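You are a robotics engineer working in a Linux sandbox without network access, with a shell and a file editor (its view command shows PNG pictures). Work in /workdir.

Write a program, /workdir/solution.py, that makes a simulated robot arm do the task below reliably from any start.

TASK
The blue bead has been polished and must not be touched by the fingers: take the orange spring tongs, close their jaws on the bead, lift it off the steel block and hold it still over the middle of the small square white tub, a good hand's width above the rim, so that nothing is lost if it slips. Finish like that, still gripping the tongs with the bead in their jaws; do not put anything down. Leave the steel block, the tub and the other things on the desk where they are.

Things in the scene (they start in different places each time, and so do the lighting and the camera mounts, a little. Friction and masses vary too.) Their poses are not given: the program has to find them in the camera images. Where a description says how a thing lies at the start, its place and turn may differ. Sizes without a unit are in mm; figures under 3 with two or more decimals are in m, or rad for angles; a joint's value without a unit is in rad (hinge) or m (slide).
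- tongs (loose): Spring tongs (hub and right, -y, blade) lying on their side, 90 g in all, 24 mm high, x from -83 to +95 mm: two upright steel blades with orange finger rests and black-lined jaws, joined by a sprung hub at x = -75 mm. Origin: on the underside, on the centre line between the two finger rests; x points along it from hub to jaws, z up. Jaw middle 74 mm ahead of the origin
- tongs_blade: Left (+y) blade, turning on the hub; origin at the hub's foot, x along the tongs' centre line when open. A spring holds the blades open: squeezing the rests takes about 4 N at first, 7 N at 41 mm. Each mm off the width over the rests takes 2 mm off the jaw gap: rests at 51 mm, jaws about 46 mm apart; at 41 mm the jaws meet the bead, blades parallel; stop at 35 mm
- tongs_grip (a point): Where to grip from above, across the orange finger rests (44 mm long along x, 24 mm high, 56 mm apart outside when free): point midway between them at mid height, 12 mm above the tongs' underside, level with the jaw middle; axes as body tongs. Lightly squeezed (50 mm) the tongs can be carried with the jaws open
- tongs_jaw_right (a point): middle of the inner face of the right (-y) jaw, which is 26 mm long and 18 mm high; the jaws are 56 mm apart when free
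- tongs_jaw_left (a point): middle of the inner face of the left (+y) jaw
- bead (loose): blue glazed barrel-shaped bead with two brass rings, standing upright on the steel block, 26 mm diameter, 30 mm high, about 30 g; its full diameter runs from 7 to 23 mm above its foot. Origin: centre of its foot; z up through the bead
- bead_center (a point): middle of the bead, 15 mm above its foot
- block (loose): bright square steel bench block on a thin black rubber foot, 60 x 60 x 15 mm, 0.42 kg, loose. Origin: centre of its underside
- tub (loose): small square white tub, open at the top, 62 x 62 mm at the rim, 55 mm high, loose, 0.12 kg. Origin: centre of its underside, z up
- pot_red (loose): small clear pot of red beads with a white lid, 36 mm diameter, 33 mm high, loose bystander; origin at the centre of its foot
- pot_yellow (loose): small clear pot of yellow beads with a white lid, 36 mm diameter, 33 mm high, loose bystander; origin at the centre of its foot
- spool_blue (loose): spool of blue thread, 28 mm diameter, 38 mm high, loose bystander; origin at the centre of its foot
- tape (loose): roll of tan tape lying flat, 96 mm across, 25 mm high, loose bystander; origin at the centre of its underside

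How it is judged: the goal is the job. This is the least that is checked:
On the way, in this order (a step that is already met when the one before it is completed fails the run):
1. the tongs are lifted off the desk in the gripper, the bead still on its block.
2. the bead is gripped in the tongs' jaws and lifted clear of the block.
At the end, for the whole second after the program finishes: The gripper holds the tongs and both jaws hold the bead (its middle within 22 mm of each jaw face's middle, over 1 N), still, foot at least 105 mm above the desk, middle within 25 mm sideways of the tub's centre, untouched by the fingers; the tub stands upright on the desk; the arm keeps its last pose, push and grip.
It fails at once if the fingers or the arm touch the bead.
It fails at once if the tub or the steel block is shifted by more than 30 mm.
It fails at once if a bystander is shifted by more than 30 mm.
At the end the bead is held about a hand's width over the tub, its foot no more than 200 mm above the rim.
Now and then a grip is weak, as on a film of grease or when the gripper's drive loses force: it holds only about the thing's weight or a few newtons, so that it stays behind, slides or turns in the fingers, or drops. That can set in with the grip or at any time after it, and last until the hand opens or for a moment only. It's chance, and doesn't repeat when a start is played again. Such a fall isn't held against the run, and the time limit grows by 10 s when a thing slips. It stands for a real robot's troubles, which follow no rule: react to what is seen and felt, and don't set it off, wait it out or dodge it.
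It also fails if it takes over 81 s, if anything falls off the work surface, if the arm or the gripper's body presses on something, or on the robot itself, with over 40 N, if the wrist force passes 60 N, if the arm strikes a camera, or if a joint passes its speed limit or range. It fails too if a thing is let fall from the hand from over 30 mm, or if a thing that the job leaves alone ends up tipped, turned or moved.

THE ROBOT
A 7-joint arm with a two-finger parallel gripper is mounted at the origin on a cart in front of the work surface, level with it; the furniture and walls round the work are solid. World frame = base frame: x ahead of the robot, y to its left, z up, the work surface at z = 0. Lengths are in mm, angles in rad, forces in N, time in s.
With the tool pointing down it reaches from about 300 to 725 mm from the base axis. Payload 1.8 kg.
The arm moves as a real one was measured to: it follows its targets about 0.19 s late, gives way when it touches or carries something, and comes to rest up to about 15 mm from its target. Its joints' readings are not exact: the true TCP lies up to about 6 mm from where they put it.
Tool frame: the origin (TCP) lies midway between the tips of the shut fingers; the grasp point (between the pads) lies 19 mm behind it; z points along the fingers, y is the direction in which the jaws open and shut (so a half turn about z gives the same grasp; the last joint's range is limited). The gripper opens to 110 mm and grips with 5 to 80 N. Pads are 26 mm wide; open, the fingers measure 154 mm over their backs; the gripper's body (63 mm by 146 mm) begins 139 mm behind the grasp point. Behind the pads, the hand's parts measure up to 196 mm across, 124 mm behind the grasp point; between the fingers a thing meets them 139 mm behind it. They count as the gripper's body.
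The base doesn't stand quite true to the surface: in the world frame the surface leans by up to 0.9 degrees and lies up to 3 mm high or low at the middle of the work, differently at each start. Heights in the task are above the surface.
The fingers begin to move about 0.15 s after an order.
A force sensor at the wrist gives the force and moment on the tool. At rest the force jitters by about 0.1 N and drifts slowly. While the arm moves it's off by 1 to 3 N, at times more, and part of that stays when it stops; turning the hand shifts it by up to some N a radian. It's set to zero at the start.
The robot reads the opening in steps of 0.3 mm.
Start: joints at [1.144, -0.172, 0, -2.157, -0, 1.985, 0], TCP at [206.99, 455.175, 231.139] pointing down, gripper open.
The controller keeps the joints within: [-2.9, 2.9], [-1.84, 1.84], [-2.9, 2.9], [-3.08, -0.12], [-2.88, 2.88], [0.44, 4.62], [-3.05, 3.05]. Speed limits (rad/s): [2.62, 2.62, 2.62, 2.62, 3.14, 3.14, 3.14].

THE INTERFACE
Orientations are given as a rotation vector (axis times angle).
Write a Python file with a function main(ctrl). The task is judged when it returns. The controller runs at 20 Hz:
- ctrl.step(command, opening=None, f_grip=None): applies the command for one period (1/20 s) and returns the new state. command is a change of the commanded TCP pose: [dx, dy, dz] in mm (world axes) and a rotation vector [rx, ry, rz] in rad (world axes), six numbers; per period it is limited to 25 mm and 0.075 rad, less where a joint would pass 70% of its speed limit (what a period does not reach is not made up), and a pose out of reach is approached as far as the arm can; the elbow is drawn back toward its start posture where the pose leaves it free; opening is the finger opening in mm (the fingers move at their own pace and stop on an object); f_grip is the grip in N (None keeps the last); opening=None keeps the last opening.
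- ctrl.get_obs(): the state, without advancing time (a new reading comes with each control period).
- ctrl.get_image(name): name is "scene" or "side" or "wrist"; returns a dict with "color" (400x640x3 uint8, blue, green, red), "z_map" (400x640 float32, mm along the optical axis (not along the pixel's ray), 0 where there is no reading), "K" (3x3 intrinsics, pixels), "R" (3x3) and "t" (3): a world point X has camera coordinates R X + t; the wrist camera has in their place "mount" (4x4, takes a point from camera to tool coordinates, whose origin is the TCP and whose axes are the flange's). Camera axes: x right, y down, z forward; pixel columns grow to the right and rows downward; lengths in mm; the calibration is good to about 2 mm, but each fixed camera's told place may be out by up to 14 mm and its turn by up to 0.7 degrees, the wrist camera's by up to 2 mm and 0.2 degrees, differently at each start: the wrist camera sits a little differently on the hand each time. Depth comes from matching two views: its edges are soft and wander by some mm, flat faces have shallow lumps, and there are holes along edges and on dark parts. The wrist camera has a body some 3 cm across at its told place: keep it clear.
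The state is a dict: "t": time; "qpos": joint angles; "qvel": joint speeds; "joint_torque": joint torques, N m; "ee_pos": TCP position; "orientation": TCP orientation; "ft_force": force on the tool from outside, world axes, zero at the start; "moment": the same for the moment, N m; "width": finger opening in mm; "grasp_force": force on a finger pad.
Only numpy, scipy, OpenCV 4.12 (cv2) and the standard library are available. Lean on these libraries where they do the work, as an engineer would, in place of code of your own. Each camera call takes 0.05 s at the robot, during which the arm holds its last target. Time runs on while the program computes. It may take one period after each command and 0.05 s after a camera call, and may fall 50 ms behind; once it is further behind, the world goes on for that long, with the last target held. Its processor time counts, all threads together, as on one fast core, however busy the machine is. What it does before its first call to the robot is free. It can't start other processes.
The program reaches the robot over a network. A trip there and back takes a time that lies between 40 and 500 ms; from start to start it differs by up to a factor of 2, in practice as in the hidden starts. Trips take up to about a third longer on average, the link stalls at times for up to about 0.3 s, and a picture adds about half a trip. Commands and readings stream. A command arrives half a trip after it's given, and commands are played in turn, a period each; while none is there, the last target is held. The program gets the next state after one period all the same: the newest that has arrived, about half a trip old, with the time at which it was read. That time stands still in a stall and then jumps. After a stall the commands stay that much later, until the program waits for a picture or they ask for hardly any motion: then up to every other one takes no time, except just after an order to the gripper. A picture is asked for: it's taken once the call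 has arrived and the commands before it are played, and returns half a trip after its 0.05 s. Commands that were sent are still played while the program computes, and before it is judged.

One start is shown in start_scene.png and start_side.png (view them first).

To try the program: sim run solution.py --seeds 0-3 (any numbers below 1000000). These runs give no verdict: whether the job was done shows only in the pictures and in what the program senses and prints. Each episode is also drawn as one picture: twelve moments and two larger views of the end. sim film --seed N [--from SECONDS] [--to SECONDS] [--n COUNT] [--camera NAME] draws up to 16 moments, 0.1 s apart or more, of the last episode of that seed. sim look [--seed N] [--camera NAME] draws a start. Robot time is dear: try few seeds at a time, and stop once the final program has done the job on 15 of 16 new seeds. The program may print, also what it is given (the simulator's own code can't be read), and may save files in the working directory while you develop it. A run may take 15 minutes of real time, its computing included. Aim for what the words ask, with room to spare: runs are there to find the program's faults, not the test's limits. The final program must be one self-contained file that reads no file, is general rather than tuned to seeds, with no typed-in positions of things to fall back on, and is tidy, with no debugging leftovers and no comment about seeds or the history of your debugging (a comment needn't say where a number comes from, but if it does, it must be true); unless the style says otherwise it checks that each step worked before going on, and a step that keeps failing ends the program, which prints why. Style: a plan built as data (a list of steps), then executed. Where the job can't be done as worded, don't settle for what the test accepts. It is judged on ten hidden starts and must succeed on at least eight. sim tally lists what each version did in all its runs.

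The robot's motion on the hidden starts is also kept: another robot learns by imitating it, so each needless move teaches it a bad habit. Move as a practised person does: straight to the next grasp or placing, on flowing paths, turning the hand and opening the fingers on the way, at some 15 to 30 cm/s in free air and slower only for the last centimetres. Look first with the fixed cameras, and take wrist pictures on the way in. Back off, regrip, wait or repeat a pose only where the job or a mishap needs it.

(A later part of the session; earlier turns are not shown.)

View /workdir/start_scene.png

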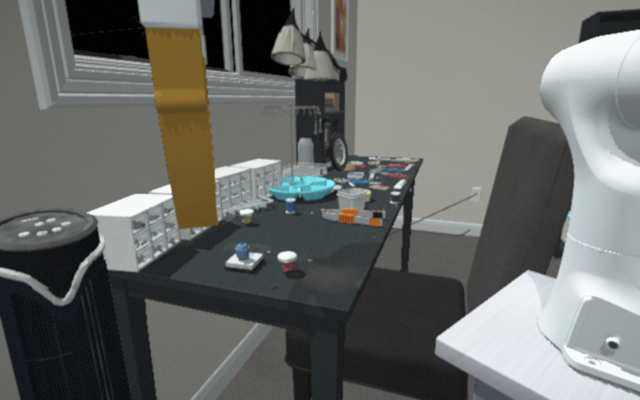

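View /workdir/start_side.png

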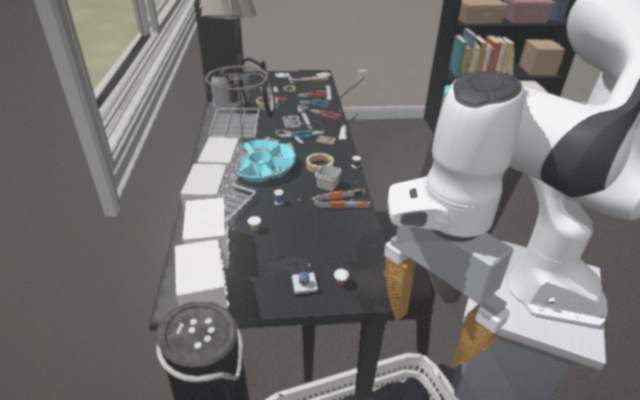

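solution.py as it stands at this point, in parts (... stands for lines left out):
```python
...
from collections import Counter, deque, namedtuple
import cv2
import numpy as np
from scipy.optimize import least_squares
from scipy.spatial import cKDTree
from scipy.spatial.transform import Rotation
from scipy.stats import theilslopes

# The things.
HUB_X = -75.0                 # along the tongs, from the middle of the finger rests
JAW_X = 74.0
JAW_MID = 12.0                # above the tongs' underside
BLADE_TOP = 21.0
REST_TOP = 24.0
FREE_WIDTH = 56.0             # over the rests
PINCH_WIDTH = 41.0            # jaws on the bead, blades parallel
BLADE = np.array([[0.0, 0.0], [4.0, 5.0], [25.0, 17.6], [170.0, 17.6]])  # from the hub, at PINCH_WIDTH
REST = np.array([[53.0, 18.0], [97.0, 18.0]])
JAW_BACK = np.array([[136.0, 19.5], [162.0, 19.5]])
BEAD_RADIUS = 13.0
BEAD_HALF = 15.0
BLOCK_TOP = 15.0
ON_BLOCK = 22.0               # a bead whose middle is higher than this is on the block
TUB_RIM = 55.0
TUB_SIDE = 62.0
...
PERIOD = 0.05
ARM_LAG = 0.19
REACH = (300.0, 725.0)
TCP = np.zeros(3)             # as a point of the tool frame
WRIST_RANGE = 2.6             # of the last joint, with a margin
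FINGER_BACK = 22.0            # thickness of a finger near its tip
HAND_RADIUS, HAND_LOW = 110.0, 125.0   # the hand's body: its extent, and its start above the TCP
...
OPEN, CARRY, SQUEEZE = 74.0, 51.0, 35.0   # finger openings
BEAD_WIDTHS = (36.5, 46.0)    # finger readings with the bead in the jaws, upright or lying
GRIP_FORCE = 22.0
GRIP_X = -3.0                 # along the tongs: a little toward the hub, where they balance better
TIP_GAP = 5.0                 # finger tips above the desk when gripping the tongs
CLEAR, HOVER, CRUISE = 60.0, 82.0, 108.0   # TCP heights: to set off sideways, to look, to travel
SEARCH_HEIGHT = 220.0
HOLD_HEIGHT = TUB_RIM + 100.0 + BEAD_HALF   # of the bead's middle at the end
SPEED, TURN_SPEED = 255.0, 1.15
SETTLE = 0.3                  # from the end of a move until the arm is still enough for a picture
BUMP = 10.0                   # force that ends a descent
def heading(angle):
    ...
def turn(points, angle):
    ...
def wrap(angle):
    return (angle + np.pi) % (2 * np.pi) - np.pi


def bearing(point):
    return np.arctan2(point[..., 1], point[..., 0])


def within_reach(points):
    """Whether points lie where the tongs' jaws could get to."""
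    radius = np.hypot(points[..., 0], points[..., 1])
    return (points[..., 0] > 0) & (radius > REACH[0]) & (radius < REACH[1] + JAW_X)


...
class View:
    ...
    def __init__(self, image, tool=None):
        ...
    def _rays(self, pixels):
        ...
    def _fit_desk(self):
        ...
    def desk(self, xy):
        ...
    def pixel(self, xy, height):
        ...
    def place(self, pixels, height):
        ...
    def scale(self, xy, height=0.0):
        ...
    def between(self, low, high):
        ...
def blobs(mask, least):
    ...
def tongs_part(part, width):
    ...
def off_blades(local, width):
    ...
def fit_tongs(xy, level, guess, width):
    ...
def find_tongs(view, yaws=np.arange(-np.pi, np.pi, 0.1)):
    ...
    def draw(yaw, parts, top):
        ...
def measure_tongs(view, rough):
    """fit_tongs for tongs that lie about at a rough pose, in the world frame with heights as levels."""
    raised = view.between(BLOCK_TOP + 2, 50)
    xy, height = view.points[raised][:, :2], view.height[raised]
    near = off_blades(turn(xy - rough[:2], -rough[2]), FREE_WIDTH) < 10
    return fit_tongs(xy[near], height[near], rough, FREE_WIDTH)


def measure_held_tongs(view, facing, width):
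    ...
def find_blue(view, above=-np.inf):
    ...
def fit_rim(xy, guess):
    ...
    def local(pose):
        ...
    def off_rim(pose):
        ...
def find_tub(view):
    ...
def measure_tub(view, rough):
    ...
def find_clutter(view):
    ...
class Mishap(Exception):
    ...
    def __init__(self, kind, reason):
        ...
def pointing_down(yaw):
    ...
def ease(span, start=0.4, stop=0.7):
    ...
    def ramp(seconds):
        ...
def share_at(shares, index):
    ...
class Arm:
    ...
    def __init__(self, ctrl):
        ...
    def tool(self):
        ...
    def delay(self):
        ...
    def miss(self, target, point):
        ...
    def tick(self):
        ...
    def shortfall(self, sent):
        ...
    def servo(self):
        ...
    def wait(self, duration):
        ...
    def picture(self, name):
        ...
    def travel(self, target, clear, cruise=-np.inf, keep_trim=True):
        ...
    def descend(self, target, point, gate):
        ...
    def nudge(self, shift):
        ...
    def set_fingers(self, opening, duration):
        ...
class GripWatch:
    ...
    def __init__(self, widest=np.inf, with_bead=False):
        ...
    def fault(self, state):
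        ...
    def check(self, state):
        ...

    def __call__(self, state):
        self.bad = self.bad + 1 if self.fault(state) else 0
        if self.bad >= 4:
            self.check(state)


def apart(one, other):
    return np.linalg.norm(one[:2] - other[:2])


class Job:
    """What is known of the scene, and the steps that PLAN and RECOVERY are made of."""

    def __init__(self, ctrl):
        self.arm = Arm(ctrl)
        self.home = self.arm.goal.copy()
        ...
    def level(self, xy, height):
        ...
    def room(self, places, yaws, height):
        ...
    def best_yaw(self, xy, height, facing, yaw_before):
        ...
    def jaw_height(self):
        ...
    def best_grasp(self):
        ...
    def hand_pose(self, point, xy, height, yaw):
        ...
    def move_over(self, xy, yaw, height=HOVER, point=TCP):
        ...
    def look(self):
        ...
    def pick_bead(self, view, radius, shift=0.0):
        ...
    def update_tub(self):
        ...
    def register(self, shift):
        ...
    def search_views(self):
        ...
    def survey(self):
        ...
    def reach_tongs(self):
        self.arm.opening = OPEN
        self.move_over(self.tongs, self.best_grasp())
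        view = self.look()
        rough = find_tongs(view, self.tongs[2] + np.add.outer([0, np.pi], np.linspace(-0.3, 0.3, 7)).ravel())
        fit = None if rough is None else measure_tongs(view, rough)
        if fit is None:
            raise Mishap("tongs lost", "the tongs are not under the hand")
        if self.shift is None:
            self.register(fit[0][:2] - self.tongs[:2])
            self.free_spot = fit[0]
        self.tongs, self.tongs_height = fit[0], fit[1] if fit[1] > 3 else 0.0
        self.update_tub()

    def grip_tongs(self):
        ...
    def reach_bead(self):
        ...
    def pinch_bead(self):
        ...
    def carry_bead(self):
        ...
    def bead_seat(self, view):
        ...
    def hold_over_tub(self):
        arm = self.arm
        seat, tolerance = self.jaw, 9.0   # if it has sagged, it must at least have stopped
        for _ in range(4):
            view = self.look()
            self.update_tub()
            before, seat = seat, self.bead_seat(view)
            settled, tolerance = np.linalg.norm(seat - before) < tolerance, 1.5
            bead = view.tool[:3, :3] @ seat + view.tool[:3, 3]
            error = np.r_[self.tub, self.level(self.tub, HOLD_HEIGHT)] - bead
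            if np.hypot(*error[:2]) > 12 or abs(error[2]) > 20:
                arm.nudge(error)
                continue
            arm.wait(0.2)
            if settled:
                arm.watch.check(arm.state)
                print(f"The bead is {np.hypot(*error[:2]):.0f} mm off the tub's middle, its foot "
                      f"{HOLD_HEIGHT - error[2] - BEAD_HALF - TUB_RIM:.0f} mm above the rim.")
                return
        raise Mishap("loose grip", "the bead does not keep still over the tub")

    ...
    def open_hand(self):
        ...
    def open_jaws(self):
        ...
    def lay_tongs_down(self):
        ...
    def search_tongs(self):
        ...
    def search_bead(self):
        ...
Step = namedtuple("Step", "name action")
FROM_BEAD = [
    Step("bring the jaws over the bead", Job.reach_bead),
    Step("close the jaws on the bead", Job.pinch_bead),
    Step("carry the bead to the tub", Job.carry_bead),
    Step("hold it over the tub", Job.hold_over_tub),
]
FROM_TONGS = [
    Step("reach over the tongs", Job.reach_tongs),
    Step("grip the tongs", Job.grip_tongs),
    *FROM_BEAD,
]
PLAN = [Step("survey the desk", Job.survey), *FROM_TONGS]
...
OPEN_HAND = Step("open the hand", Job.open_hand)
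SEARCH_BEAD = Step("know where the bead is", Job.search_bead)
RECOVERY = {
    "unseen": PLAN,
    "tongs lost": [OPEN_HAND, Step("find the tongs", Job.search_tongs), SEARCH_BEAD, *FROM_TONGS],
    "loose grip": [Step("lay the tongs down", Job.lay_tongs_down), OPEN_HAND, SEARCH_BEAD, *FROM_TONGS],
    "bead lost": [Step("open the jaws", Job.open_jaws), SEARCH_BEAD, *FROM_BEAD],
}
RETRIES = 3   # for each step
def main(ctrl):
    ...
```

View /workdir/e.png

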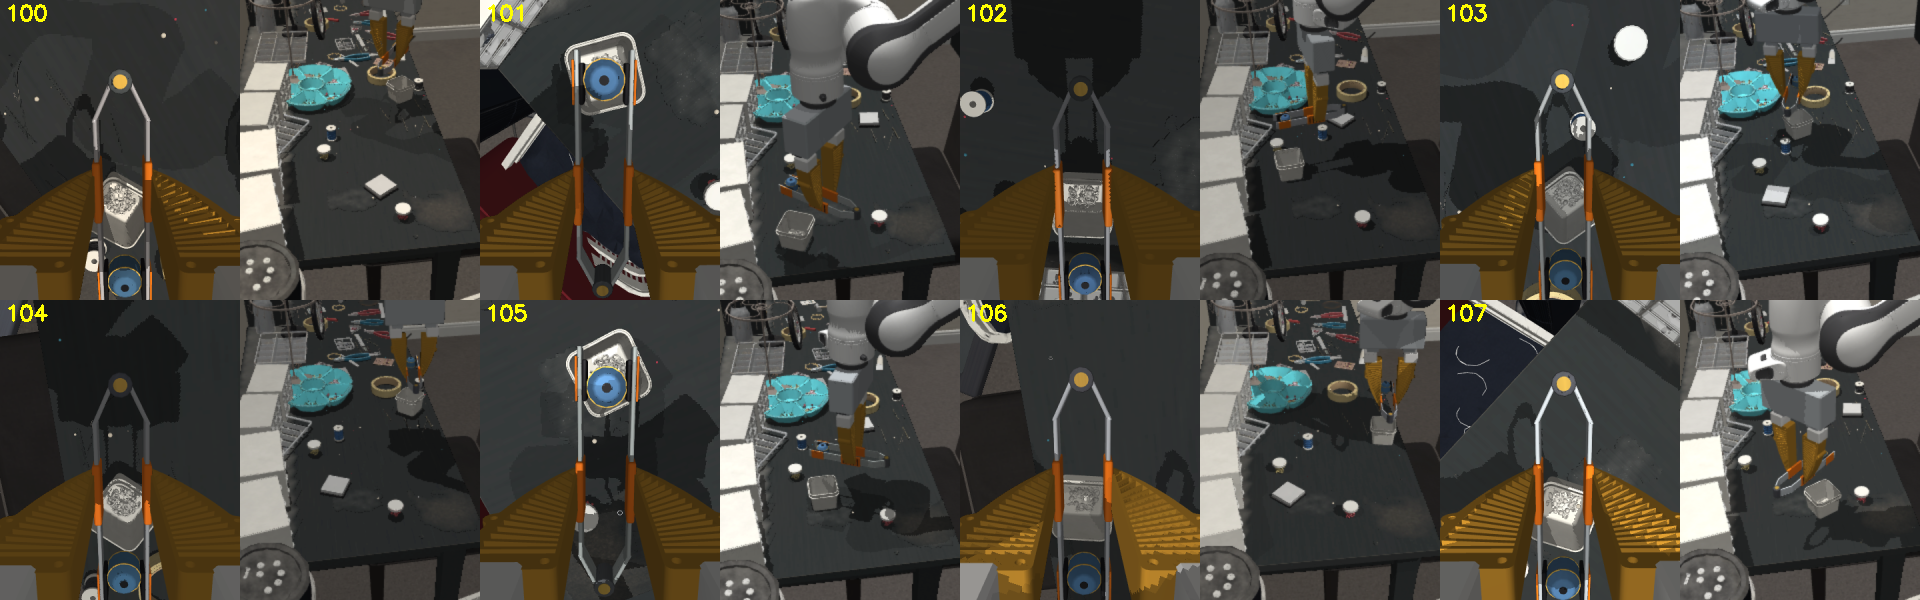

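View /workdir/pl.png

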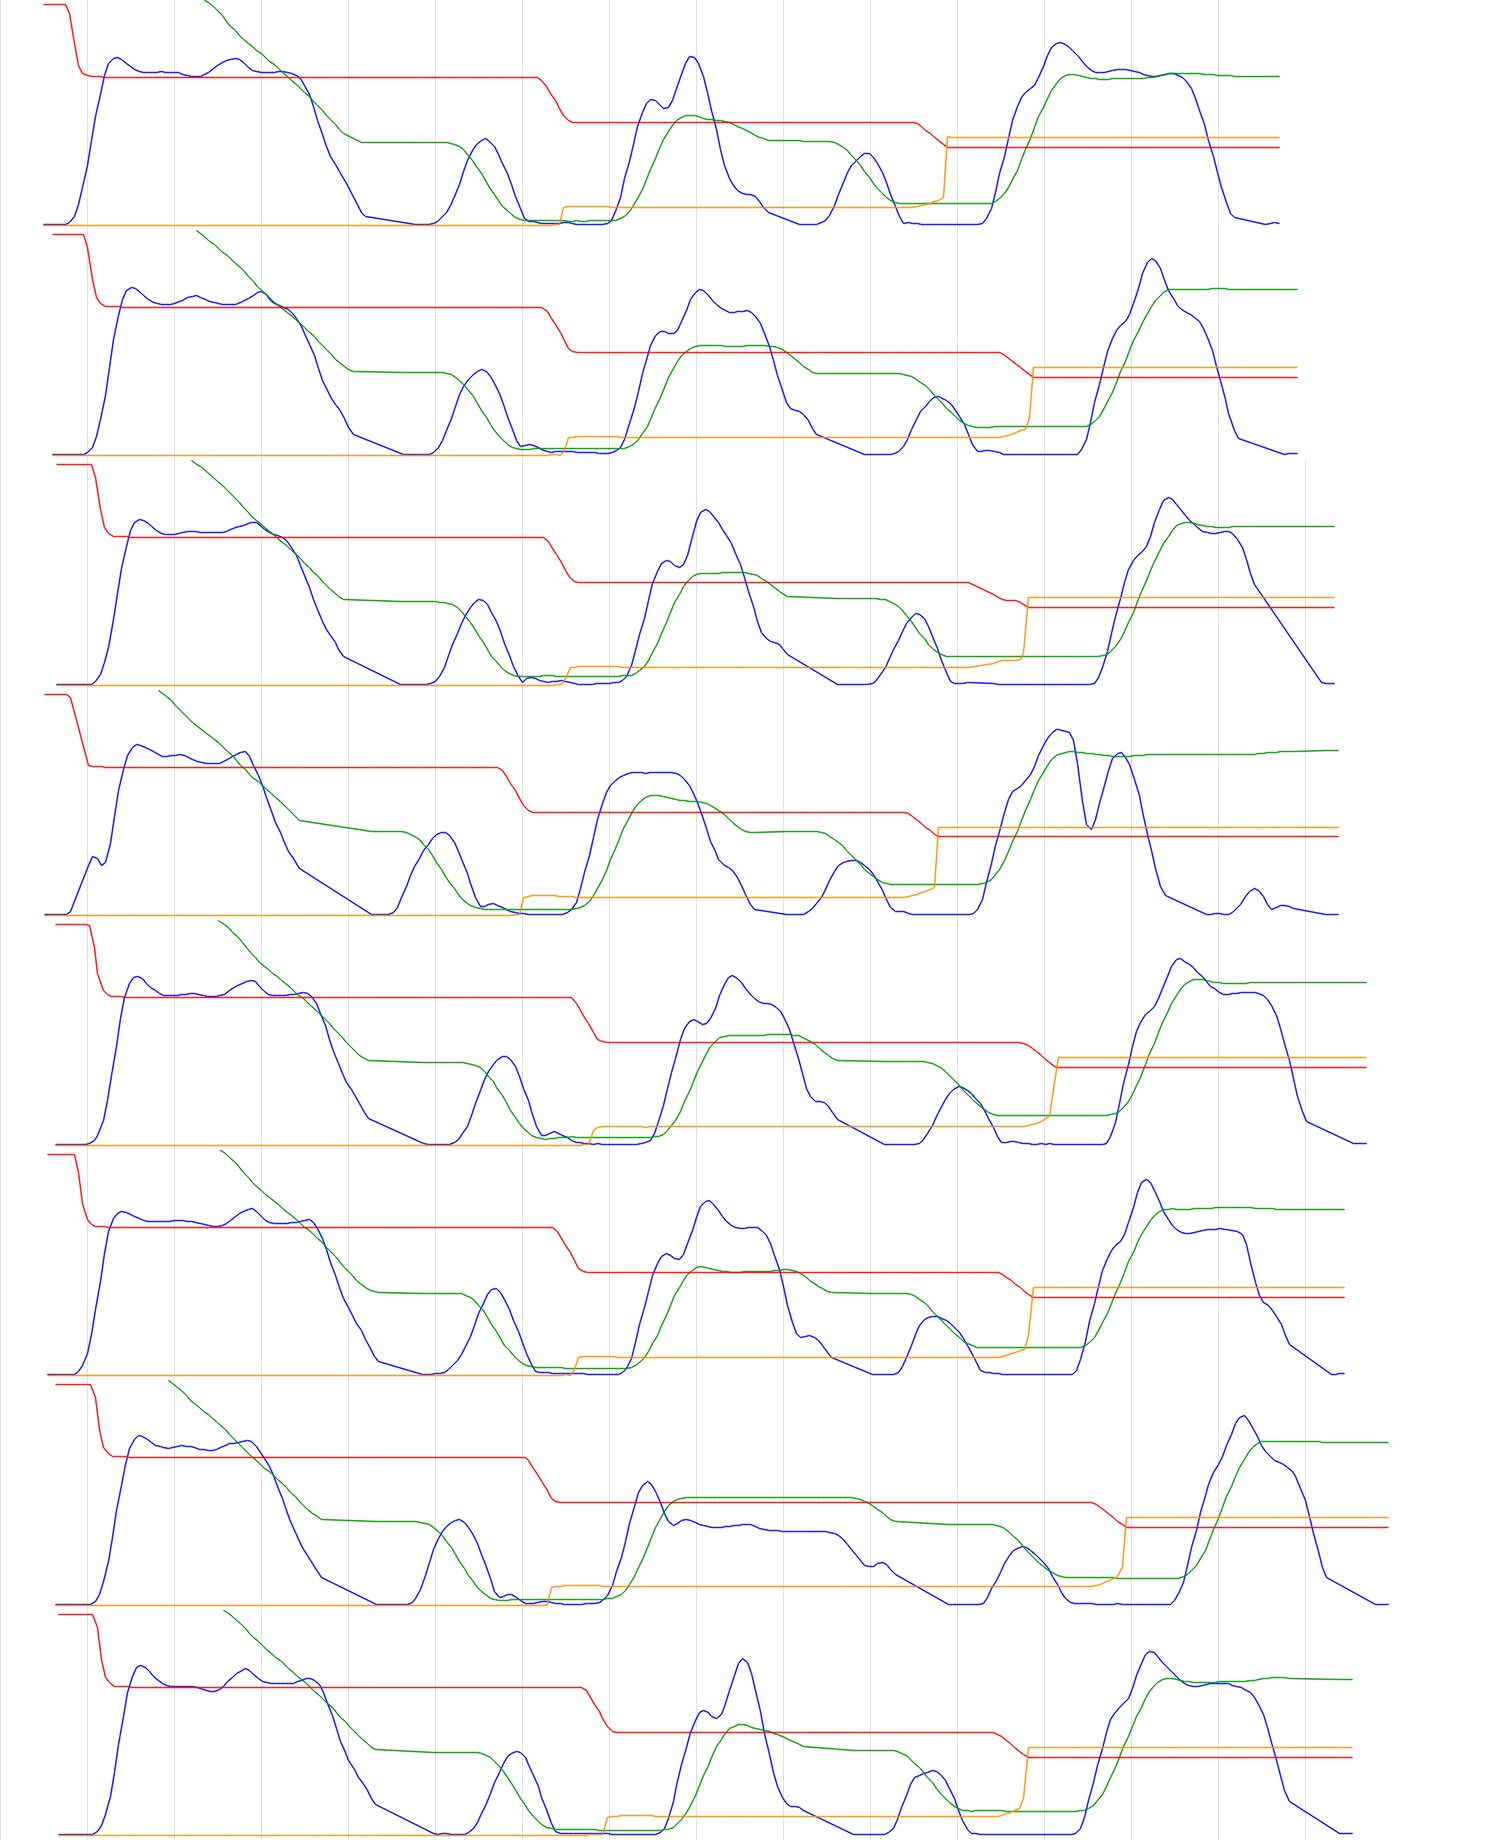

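```bash
cd /workdir; python3 - <<'E'
s=open('solution.py').read()
def rep(a,b):
    global s
    assert s.count(a)==1,(s.count(a),a)
    s=s.replace(a,b)
rep('''def apart(one, other):
    return np.linalg.norm(one[:2] - other[:2])


''','')
rep('def within_reach','''def apart(one, other):
    return np.linalg.norm(one[:2] - other[:2])


def within_reach''')
rep('''        if self.shift is None:
            self.register(fit[0][:2] - self.tongs[:2])
            self.free_spot = fit[0]
        self.tongs, self.tongs_height = fit[0], fit[1] if fit[1] > 3 else 0.0
''','''        pose, underside, _ = fit
        if self.shift is None:
            self.register(pose[:2] - self.tongs[:2])
            self.free_spot = pose
        self.tongs = pose
        self.tongs_height = underside if underside > 3 else 0.0   # after a fall they may lie on something
''')
rep('''        seat, tolerance = self.jaw, 9.0   # if it has sagged, it must at least have stopped
''','''        # The bead must sit where the jaws were; if it has sagged, it must stay put between two looks.
        seat, tolerance = self.jaw, 9.0
''')
rep('''# The things.
''','''# The things. BLADE, REST and JAW_BACK are lines of the left blade, seen from above.
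''')
rep('''    """fit_tongs for tongs that lie about at a rough pose, in the world frame with heights as levels."""''','''    """Fit the lying tongs in a wrist picture, starting from a rough pose (see fit_tongs)."""''')
open('solution.py','w').write(s)
E
(cat solution.py; echo "_EXTRA={548685:('reach_bead',0.1,'drop'),561942:('carry_bead',0.8,'blip'),563784:('pinch_bead',1.9,'weak')}"; sed '/#FAULT/r fault.txt' wrap.txt) > devf.py; sim run devf.py --seeds 10,11,13; sed -n 335,535p solution.py
```

```text
seed 10: ran (23.27 s, 0.61 s of it while the program computed)
  peaks (forces smoothed over 0.04 s; joint_speed as a share of its limit): {'wrist_N': 2.44, 'joint_speed': 0.29}
  printed:
      0.3 s  survey the desk: done
      4.6 s  reach over the tongs: done
      6.7 s  grip the tongs: done
    INJECT ('reach_bead', 0.1, 'drop')
      7.4 s  bring the jaws over the bead: the fingers give way (65.7 mm, 0.0 N)
      7.8 s  lay the tongs down: the tongs are not in the fingers
      8.9 s  open the hand: done
      9.7 s  find the tongs: done
      9.7 s  know where the bead is: done
     11.4 s  reach over the tongs: done
     13.6 s  grip the tongs: done
     16.4 s  bring the jaws over the bead: done
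     18.4 s  close the jaws on the bead: done
     20.6 s  carry the bead to the tub: done
    The bead is 4 mm off the tub's middle, its foot 91 mm above the rim.
     21.7 s  hold it over the tub: done
    d/r_548685_18963.pkl
seed 11: ran (31.2 s, 0.44 s of it while the program computed)
  peaks (forces smoothed over 0.04 s; joint_speed as a share of its limit): {'wrist_N': 2.46, 'joint_speed': 0.22}
  printed:
      0.3 s  survey the desk: done
      4.6 s  reach over the tongs: done
      6.6 s  grip the tongs: done
      9.7 s  bring the jaws over the bead: done
    INJECT ('pinch_bead', 1.9, 'weak')
     11.6 s  close the jaws on the bead: done
     12.0 s  carry the bead to the tub: the fingers give way (48.8 mm, 5.0 N)
     15.9 s  lay the tongs down: done
     16.9 s  open the hand: done
     18.8 s  know where the bead is: done
     19.5 s  reach over the tongs: done
     21.5 s  grip the tongs: done
     24.5 s  bring the jaws over the bead: done
     26.4 s  close the jaws on the bead: done
     28.8 s  carry the bead to the tub: done
    The bead is 2 mm off the tub's middle, its foot 96 mm above the rim.
     29.7 s  hold it over the tub: done
    d/r_563784_18972.pkl
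seed 13: stopped at 81.00 s: out of time (81.0 s, 0.58 s of it while the program computed)
  peaks (forces smoothed over 0.04 s; joint_speed as a share of its limit): {'wrist_N': 6.77, 'joint_speed': 0.33}
  printed:
      0.2 s  survey the desk: done
      4.0 s  reach over the tongs: done
      5.9 s  grip the tongs: done
      9.1 s  bring the jaws over the bead: done
     10.9 s  close the jaws on the bead: done
    INJECT ('carry_bead', 0.8, 'blip')
     12.0 s  carry the bead to the tub: the fingers give way (47.0 mm, 5.0 N)
     15.9 s  lay the tongs down: done
     16.9 s  open the hand: done
     19.4 s  know where the bead is: done
     20.1 s  reach over the tongs: done
     22.2 s  grip the tongs: done
     25.9 s  bring the jaws over the bead: done
     28.9 s  close the jaws on the bead: done
     29.8 s  carry the bead to the tub: the jaws are empty
     30.5 s  open the jaws: done
     31.1 s  know where the bead is: done
     33.1 s  bring the jaws over the bead: the tongs have slid or turned in the fingers
     37.2 s  lay the tongs down: done
     38.2 s  open the hand: done
     38.2 s  know where the bead is: done
     40.1 s  reach over the tongs: done
     42.0 s  grip the tongs: done
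     45.2 s  bring the jaws over the bead: done
     48.1 s  close the jaws on the bead: the jaws did not get down beside the bead
     48.4 s  open the jaws: done
     48.4 s  know where the bead is: done
     50.3 s  bring the jaws over the bead: the tongs have slid or turned in the fingers
     54.3 s  lay the tongs down: done
     55.3 s  open the hand: done
     55.3 s  know where the bead is: done
     57.1 s  reach over the tongs: done
     59.0 s  grip the tongs: done
     62.4 s  bring the jaws over the bead: done
     65.3 s  close the jaws on the bead: the jaws did not get down beside the bead
     65.6 s  open the jaws: done
     65.6 s  know where the bead is: done
     67.6 s  bring the jaws over the bead: the tongs have slid or turned in the fingers
     71.8 s  lay the tongs down: done
     72.7 s  open the hand: done
     72.7 s  know where the bead is: done
     74.5 s  reach over the tongs: done
     76.5 s  grip the tongs: done
     79.8 s  bring the jaws over the bead: done
    d/r_561942_19030.pkl
seed 10 drawn, picture: /workdir/pics/film_36_10.png
seed 11 drawn, picture: /workdir/pics/film_36_11.png
seed 13 drawn, picture: /workdir/pics/film_36_13.png
3 run
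def pointing_down(yaw):
    return Rotation.from_euler("xz", [np.pi, yaw])


def ease(span, start=0.4, stop=0.7):
    """Shares of a smooth move, one per period. span is the time it would take at full speed."""
    def ramp(seconds):
        count = round(seconds * shrink / PERIOD)
        return np.sin((np.arange(count) + 0.5) / count * np.pi / 2) ** 2

    shrink = np.clip(np.sqrt(2 * span / (start + stop)), 0.35, 1.0)
    cruise = max(int(np.ceil((span - shrink * (start + stop) / 2) / PERIOD)), 0)
    speed = np.r_[ramp(start), np.ones(cruise), ramp(stop)[::-1]]
    return np.cumsum(speed) / speed.sum()


def share_at(shares, index):
    return 0.0 if index < 0 else shares[min(index, len(shares) - 1)]


class Arm:
    """Moves the downward-pointing hand, and trims away the error with which the arm comes to rest."""

    def __init__(self, ctrl):
        self.ctrl = ctrl
        self.state = ctrl.get_obs()
        self.fresh = True   # whether the state is newer than the one before
        self.goal = np.r_[self.state["ee_pos"], bearing(self.tool[:3, 0])]   # x, y, z, yaw
        self.trim = np.zeros(6)
        self.sent = (self.goal[:3].copy(), pointing_down(self.goal[3]))
        self.history = deque([(self.goal.copy(), self.sent)] * 40, maxlen=40)
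        self.trips = []     # measured times of a trip over the network and back
        self.opening = self.state["width"]
        self.watch = None   # called with every new state; may raise Mishap

    @property
    def tool(self):
        pose = np.eye(4)
        pose[:3, :3] = Rotation.from_rotvec(self.state["orientation"]).as_matrix()
        pose[:3, 3] = self.state["ee_pos"]
        return pose

    @property
    def delay(self):
        """Time from giving a command to reading its effect."""
        return ARM_LAG + np.clip(np.median(self.trips), 0.04, 0.7)

    def miss(self, target, point):
        """How far a point of the tool frame is from where a hand pose puts it, in that pose's axes."""
        tool = self.tool
        offset = tool[:3, :3] @ point + tool[:3, 3] - target[:3]
        return pointing_down(target[3]).inv().apply(offset) - point

    def tick(self):
        """One control period toward the goal."""
        position = self.goal[:3] + self.trim[:3]
        rotation = Rotation.from_rotvec(self.trim[3:]) * pointing_down(self.goal[3])
        command = np.r_[position - self.sent[0], (rotation * self.sent[1].inv()).as_rotvec()]
        self.sent = (position, rotation)
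        self.history.append((self.goal.copy(), self.sent))
        before, self.state = self.state, self.ctrl.step(command, self.opening, GRIP_FORCE)
        self.fresh = self.state["t"] > before["t"]
        if self.fresh and self.watch:
            self.watch(self.state)

    def shortfall(self, sent):
        """By how much the arm falls short of a pose that was sent."""
        turned = sent[1] * Rotation.from_rotvec(self.state["orientation"]).inv()
        most = np.repeat([18.0, 0.05], 3)
        return np.clip(np.r_[sent[0] - self.state["ee_pos"], turned.as_rotvec()], -most, most)

    def servo(self):
        """One period, with the trim adapting along the axes on which the goal was at rest.

        Returns by how much the trim is still wrong sideways.
        """
        back = round(self.delay / PERIOD) + 1
        moved = np.ptp([self.history[-k][0] for k in range(back - 2, back + 4)], axis=0)
        quiet = np.repeat([np.hypot(*moved[:2]) < 5, moved[2] < 2, moved[3] < 0.03], [2, 1, 3])
        wrong = quiet * (self.shortfall(self.history[-back][1]) - self.trim)
        if wrong[2] < -6:   # held up by something, which must not be pressed
            wrong[2] = 0.0
        if self.fresh:
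            self.trim += 0.14 * wrong
        self.tick()
        return np.hypot(*wrong[:2])

    def wait(self, duration):
        for _ in range(round(duration / PERIOD)):
            self.tick()

    def picture(self, name):
        before = self.ctrl.get_obs()["t"]
        image = self.ctrl.get_image(name)
        self.state = self.ctrl.get_obs()
        if before > 0:   # a picture takes its own period and one and a half trips
            self.trips.append((self.state["t"] - before - PERIOD) / 1.5)
        self.history.extend([self.history[-1]] * 40)
        return View(image, self.tool if name == "wrist" else None)

    def travel(self, target, clear, cruise=-np.inf, keep_trim=True):
        """One flowing move to (x, y, z, yaw), setting off sideways only above z = clear.

        It arches up to z = cruise and ends going down. That leaves the joints' friction acting as
        it will in the descent that follows, so the trim measured in between holds for it.
        """
        start, way, trim = self.goal.copy(), target - self.goal, self.trim.copy()
        distance = np.hypot(*way[:2])
        top = max(start[2], target[2], min(cruise, target[2] + 15 + distance / 4))
        rise, sink = top - start[2], top - target[2]
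        up = ease(rise / (0.75 * SPEED), stop=0.45)
        across = ease(max(distance / SPEED, abs(way[3]) / TURN_SPEED))
        down = ease(sink / (0.33 * SPEED), stop=0.45)
        set_off = int(np.sum(start[2] + rise * up < min(clear, top - 1)))
        sink_from = max(set_off + len(across) + 5 - len(down), len(up) - 6, 0)
        for k in range(max(len(up), set_off + len(across), sink_from + len(down) if sink > 0 else 0)):
            self.goal = start + share_at(across, k - set_off) * way
            self.goal[2] = start[2] + share_at(up, k) * rise - share_at(down, k - sink_from) * sink
            if not keep_trim:
                self.trim = trim * (1 - share_at(across, k - set_off))
            self.tick()

    def descend(self, target, point, gate):
        """Come down to (x, y, z, yaw), going below z = gate only if the hand keeps to its line.

        Starts from rest. Returns whether a tool point got there without meeting anything.
        """
        start, way = self.goal.copy(), target - self.goal
        retrim = self.shortfall(self.sent) - self.trim
        across = ease(max(np.hypot(*way[:2]) / 120, abs(way[3]) / 0.8, 0.1), stop=0.4)
        push = self.state["ft_force"][2]
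        speed, astray, lined_up, down_for = 0.0, 0.0, False, 0.0
        for k in range(round(6 / PERIOD)):
            self.goal[[0, 1, 3]] = (start + share_at(across, k) * way)[[0, 1, 3]]
            self.trim += (share_at(across, k) - share_at(across, k - 1)) * retrim
            if not lined_up or self.goal[2] > gate + 10:
                lined_up = k >= len(across) - 1 and astray < 5
            left = max(self.goal[2] - (target[2] if lined_up else gate), 0.0)
            limit = 70 if self.goal[2] < target[2] + 25 else 130
            speed = min(speed + 350 * PERIOD, max(limit, speed - 350 * PERIOD), np.sqrt(600 * left))
            self.goal[2] -= min(speed * PERIOD, left)
            if lined_up and left == 0:
                down_for += PERIOD
                along, aside, below = np.abs(self.miss(target, point))
                still_sinking = down_for < self.delay
                if below < (6 if still_sinking else 3 + down_for) and along < 7 and aside < 5:
                    return True
            if self.state["ft_force"][2] - push > BUMP or down_for > 2:
                break
            astray = self.servo()
        return False

    def nudge(self, shift):
        """Shift the resting hand by a little, and see that it gets there."""
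        start = np.r_[self.state["ee_pos"], self.goal[3]]
        self.trim = np.r_[self.sent[0] - start[:3], self.trim[3:]]
        self.goal = start
        self.history.extend([(start.copy(), self.sent)] * 40)
        for share in ease(np.linalg.norm(shift) / 120, stop=0.4):
            self.goal = start + share * np.r_[shift, 0.0]
            self.tick()
        for _ in range(round(2 / PERIOD)):
            if np.linalg.norm(self.miss(self.goal, TCP)) < 6:
                break
            self.servo()

    def set_fingers(self, opening, duration):
        """Move the fingers gently, and return once they are there or press on something."""
        for width in np.linspace(self.state["width"], opening, round(duration / PERIOD) + 1)[1:]:
            self.opening = width
            self.tick()
        closing = opening < self.state["width"]
        deadline = self.state["t"] + self.delay + 0.8
        while self.state["t"] < deadline and abs(self.state["width"] - opening) > 1.0:
            if closing and self.state["grasp_force"] > 0.85 * GRIP_FORCE:
                break
            self.tick()


# ---------------------------------------------------------------------------------- the job

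class GripWatch:
    """Raises a Mishap when the fingers' readings stay wrong for what they should be holding."""

    def __init__(self, widest=np.inf, with_bead=False):
        self.widest, self.with_bead, self.bad = widest, with_bead, 0

    def fault(self, state):
        width, force = state["width"], state["grasp_force"]
        if force < 0.3 and width < FREE_WIDTH - 1:
            return Mishap("tongs lost", "the tongs are not in the fingers")
        if self.with_bead and width < BEAD_WIDTHS[0]:
            return Mishap("bead lost", "the jaws are empty")
        if width > self.widest or self.with_bead and force < 0.5 * GRIP_FORCE:
            return Mishap("loose grip", f"the fingers give way ({width:.1f} mm, {force:.1f} N)")
        return None

    def check(self, state):
        fault = self.fault(state)
        if fault:
            raise fault
```

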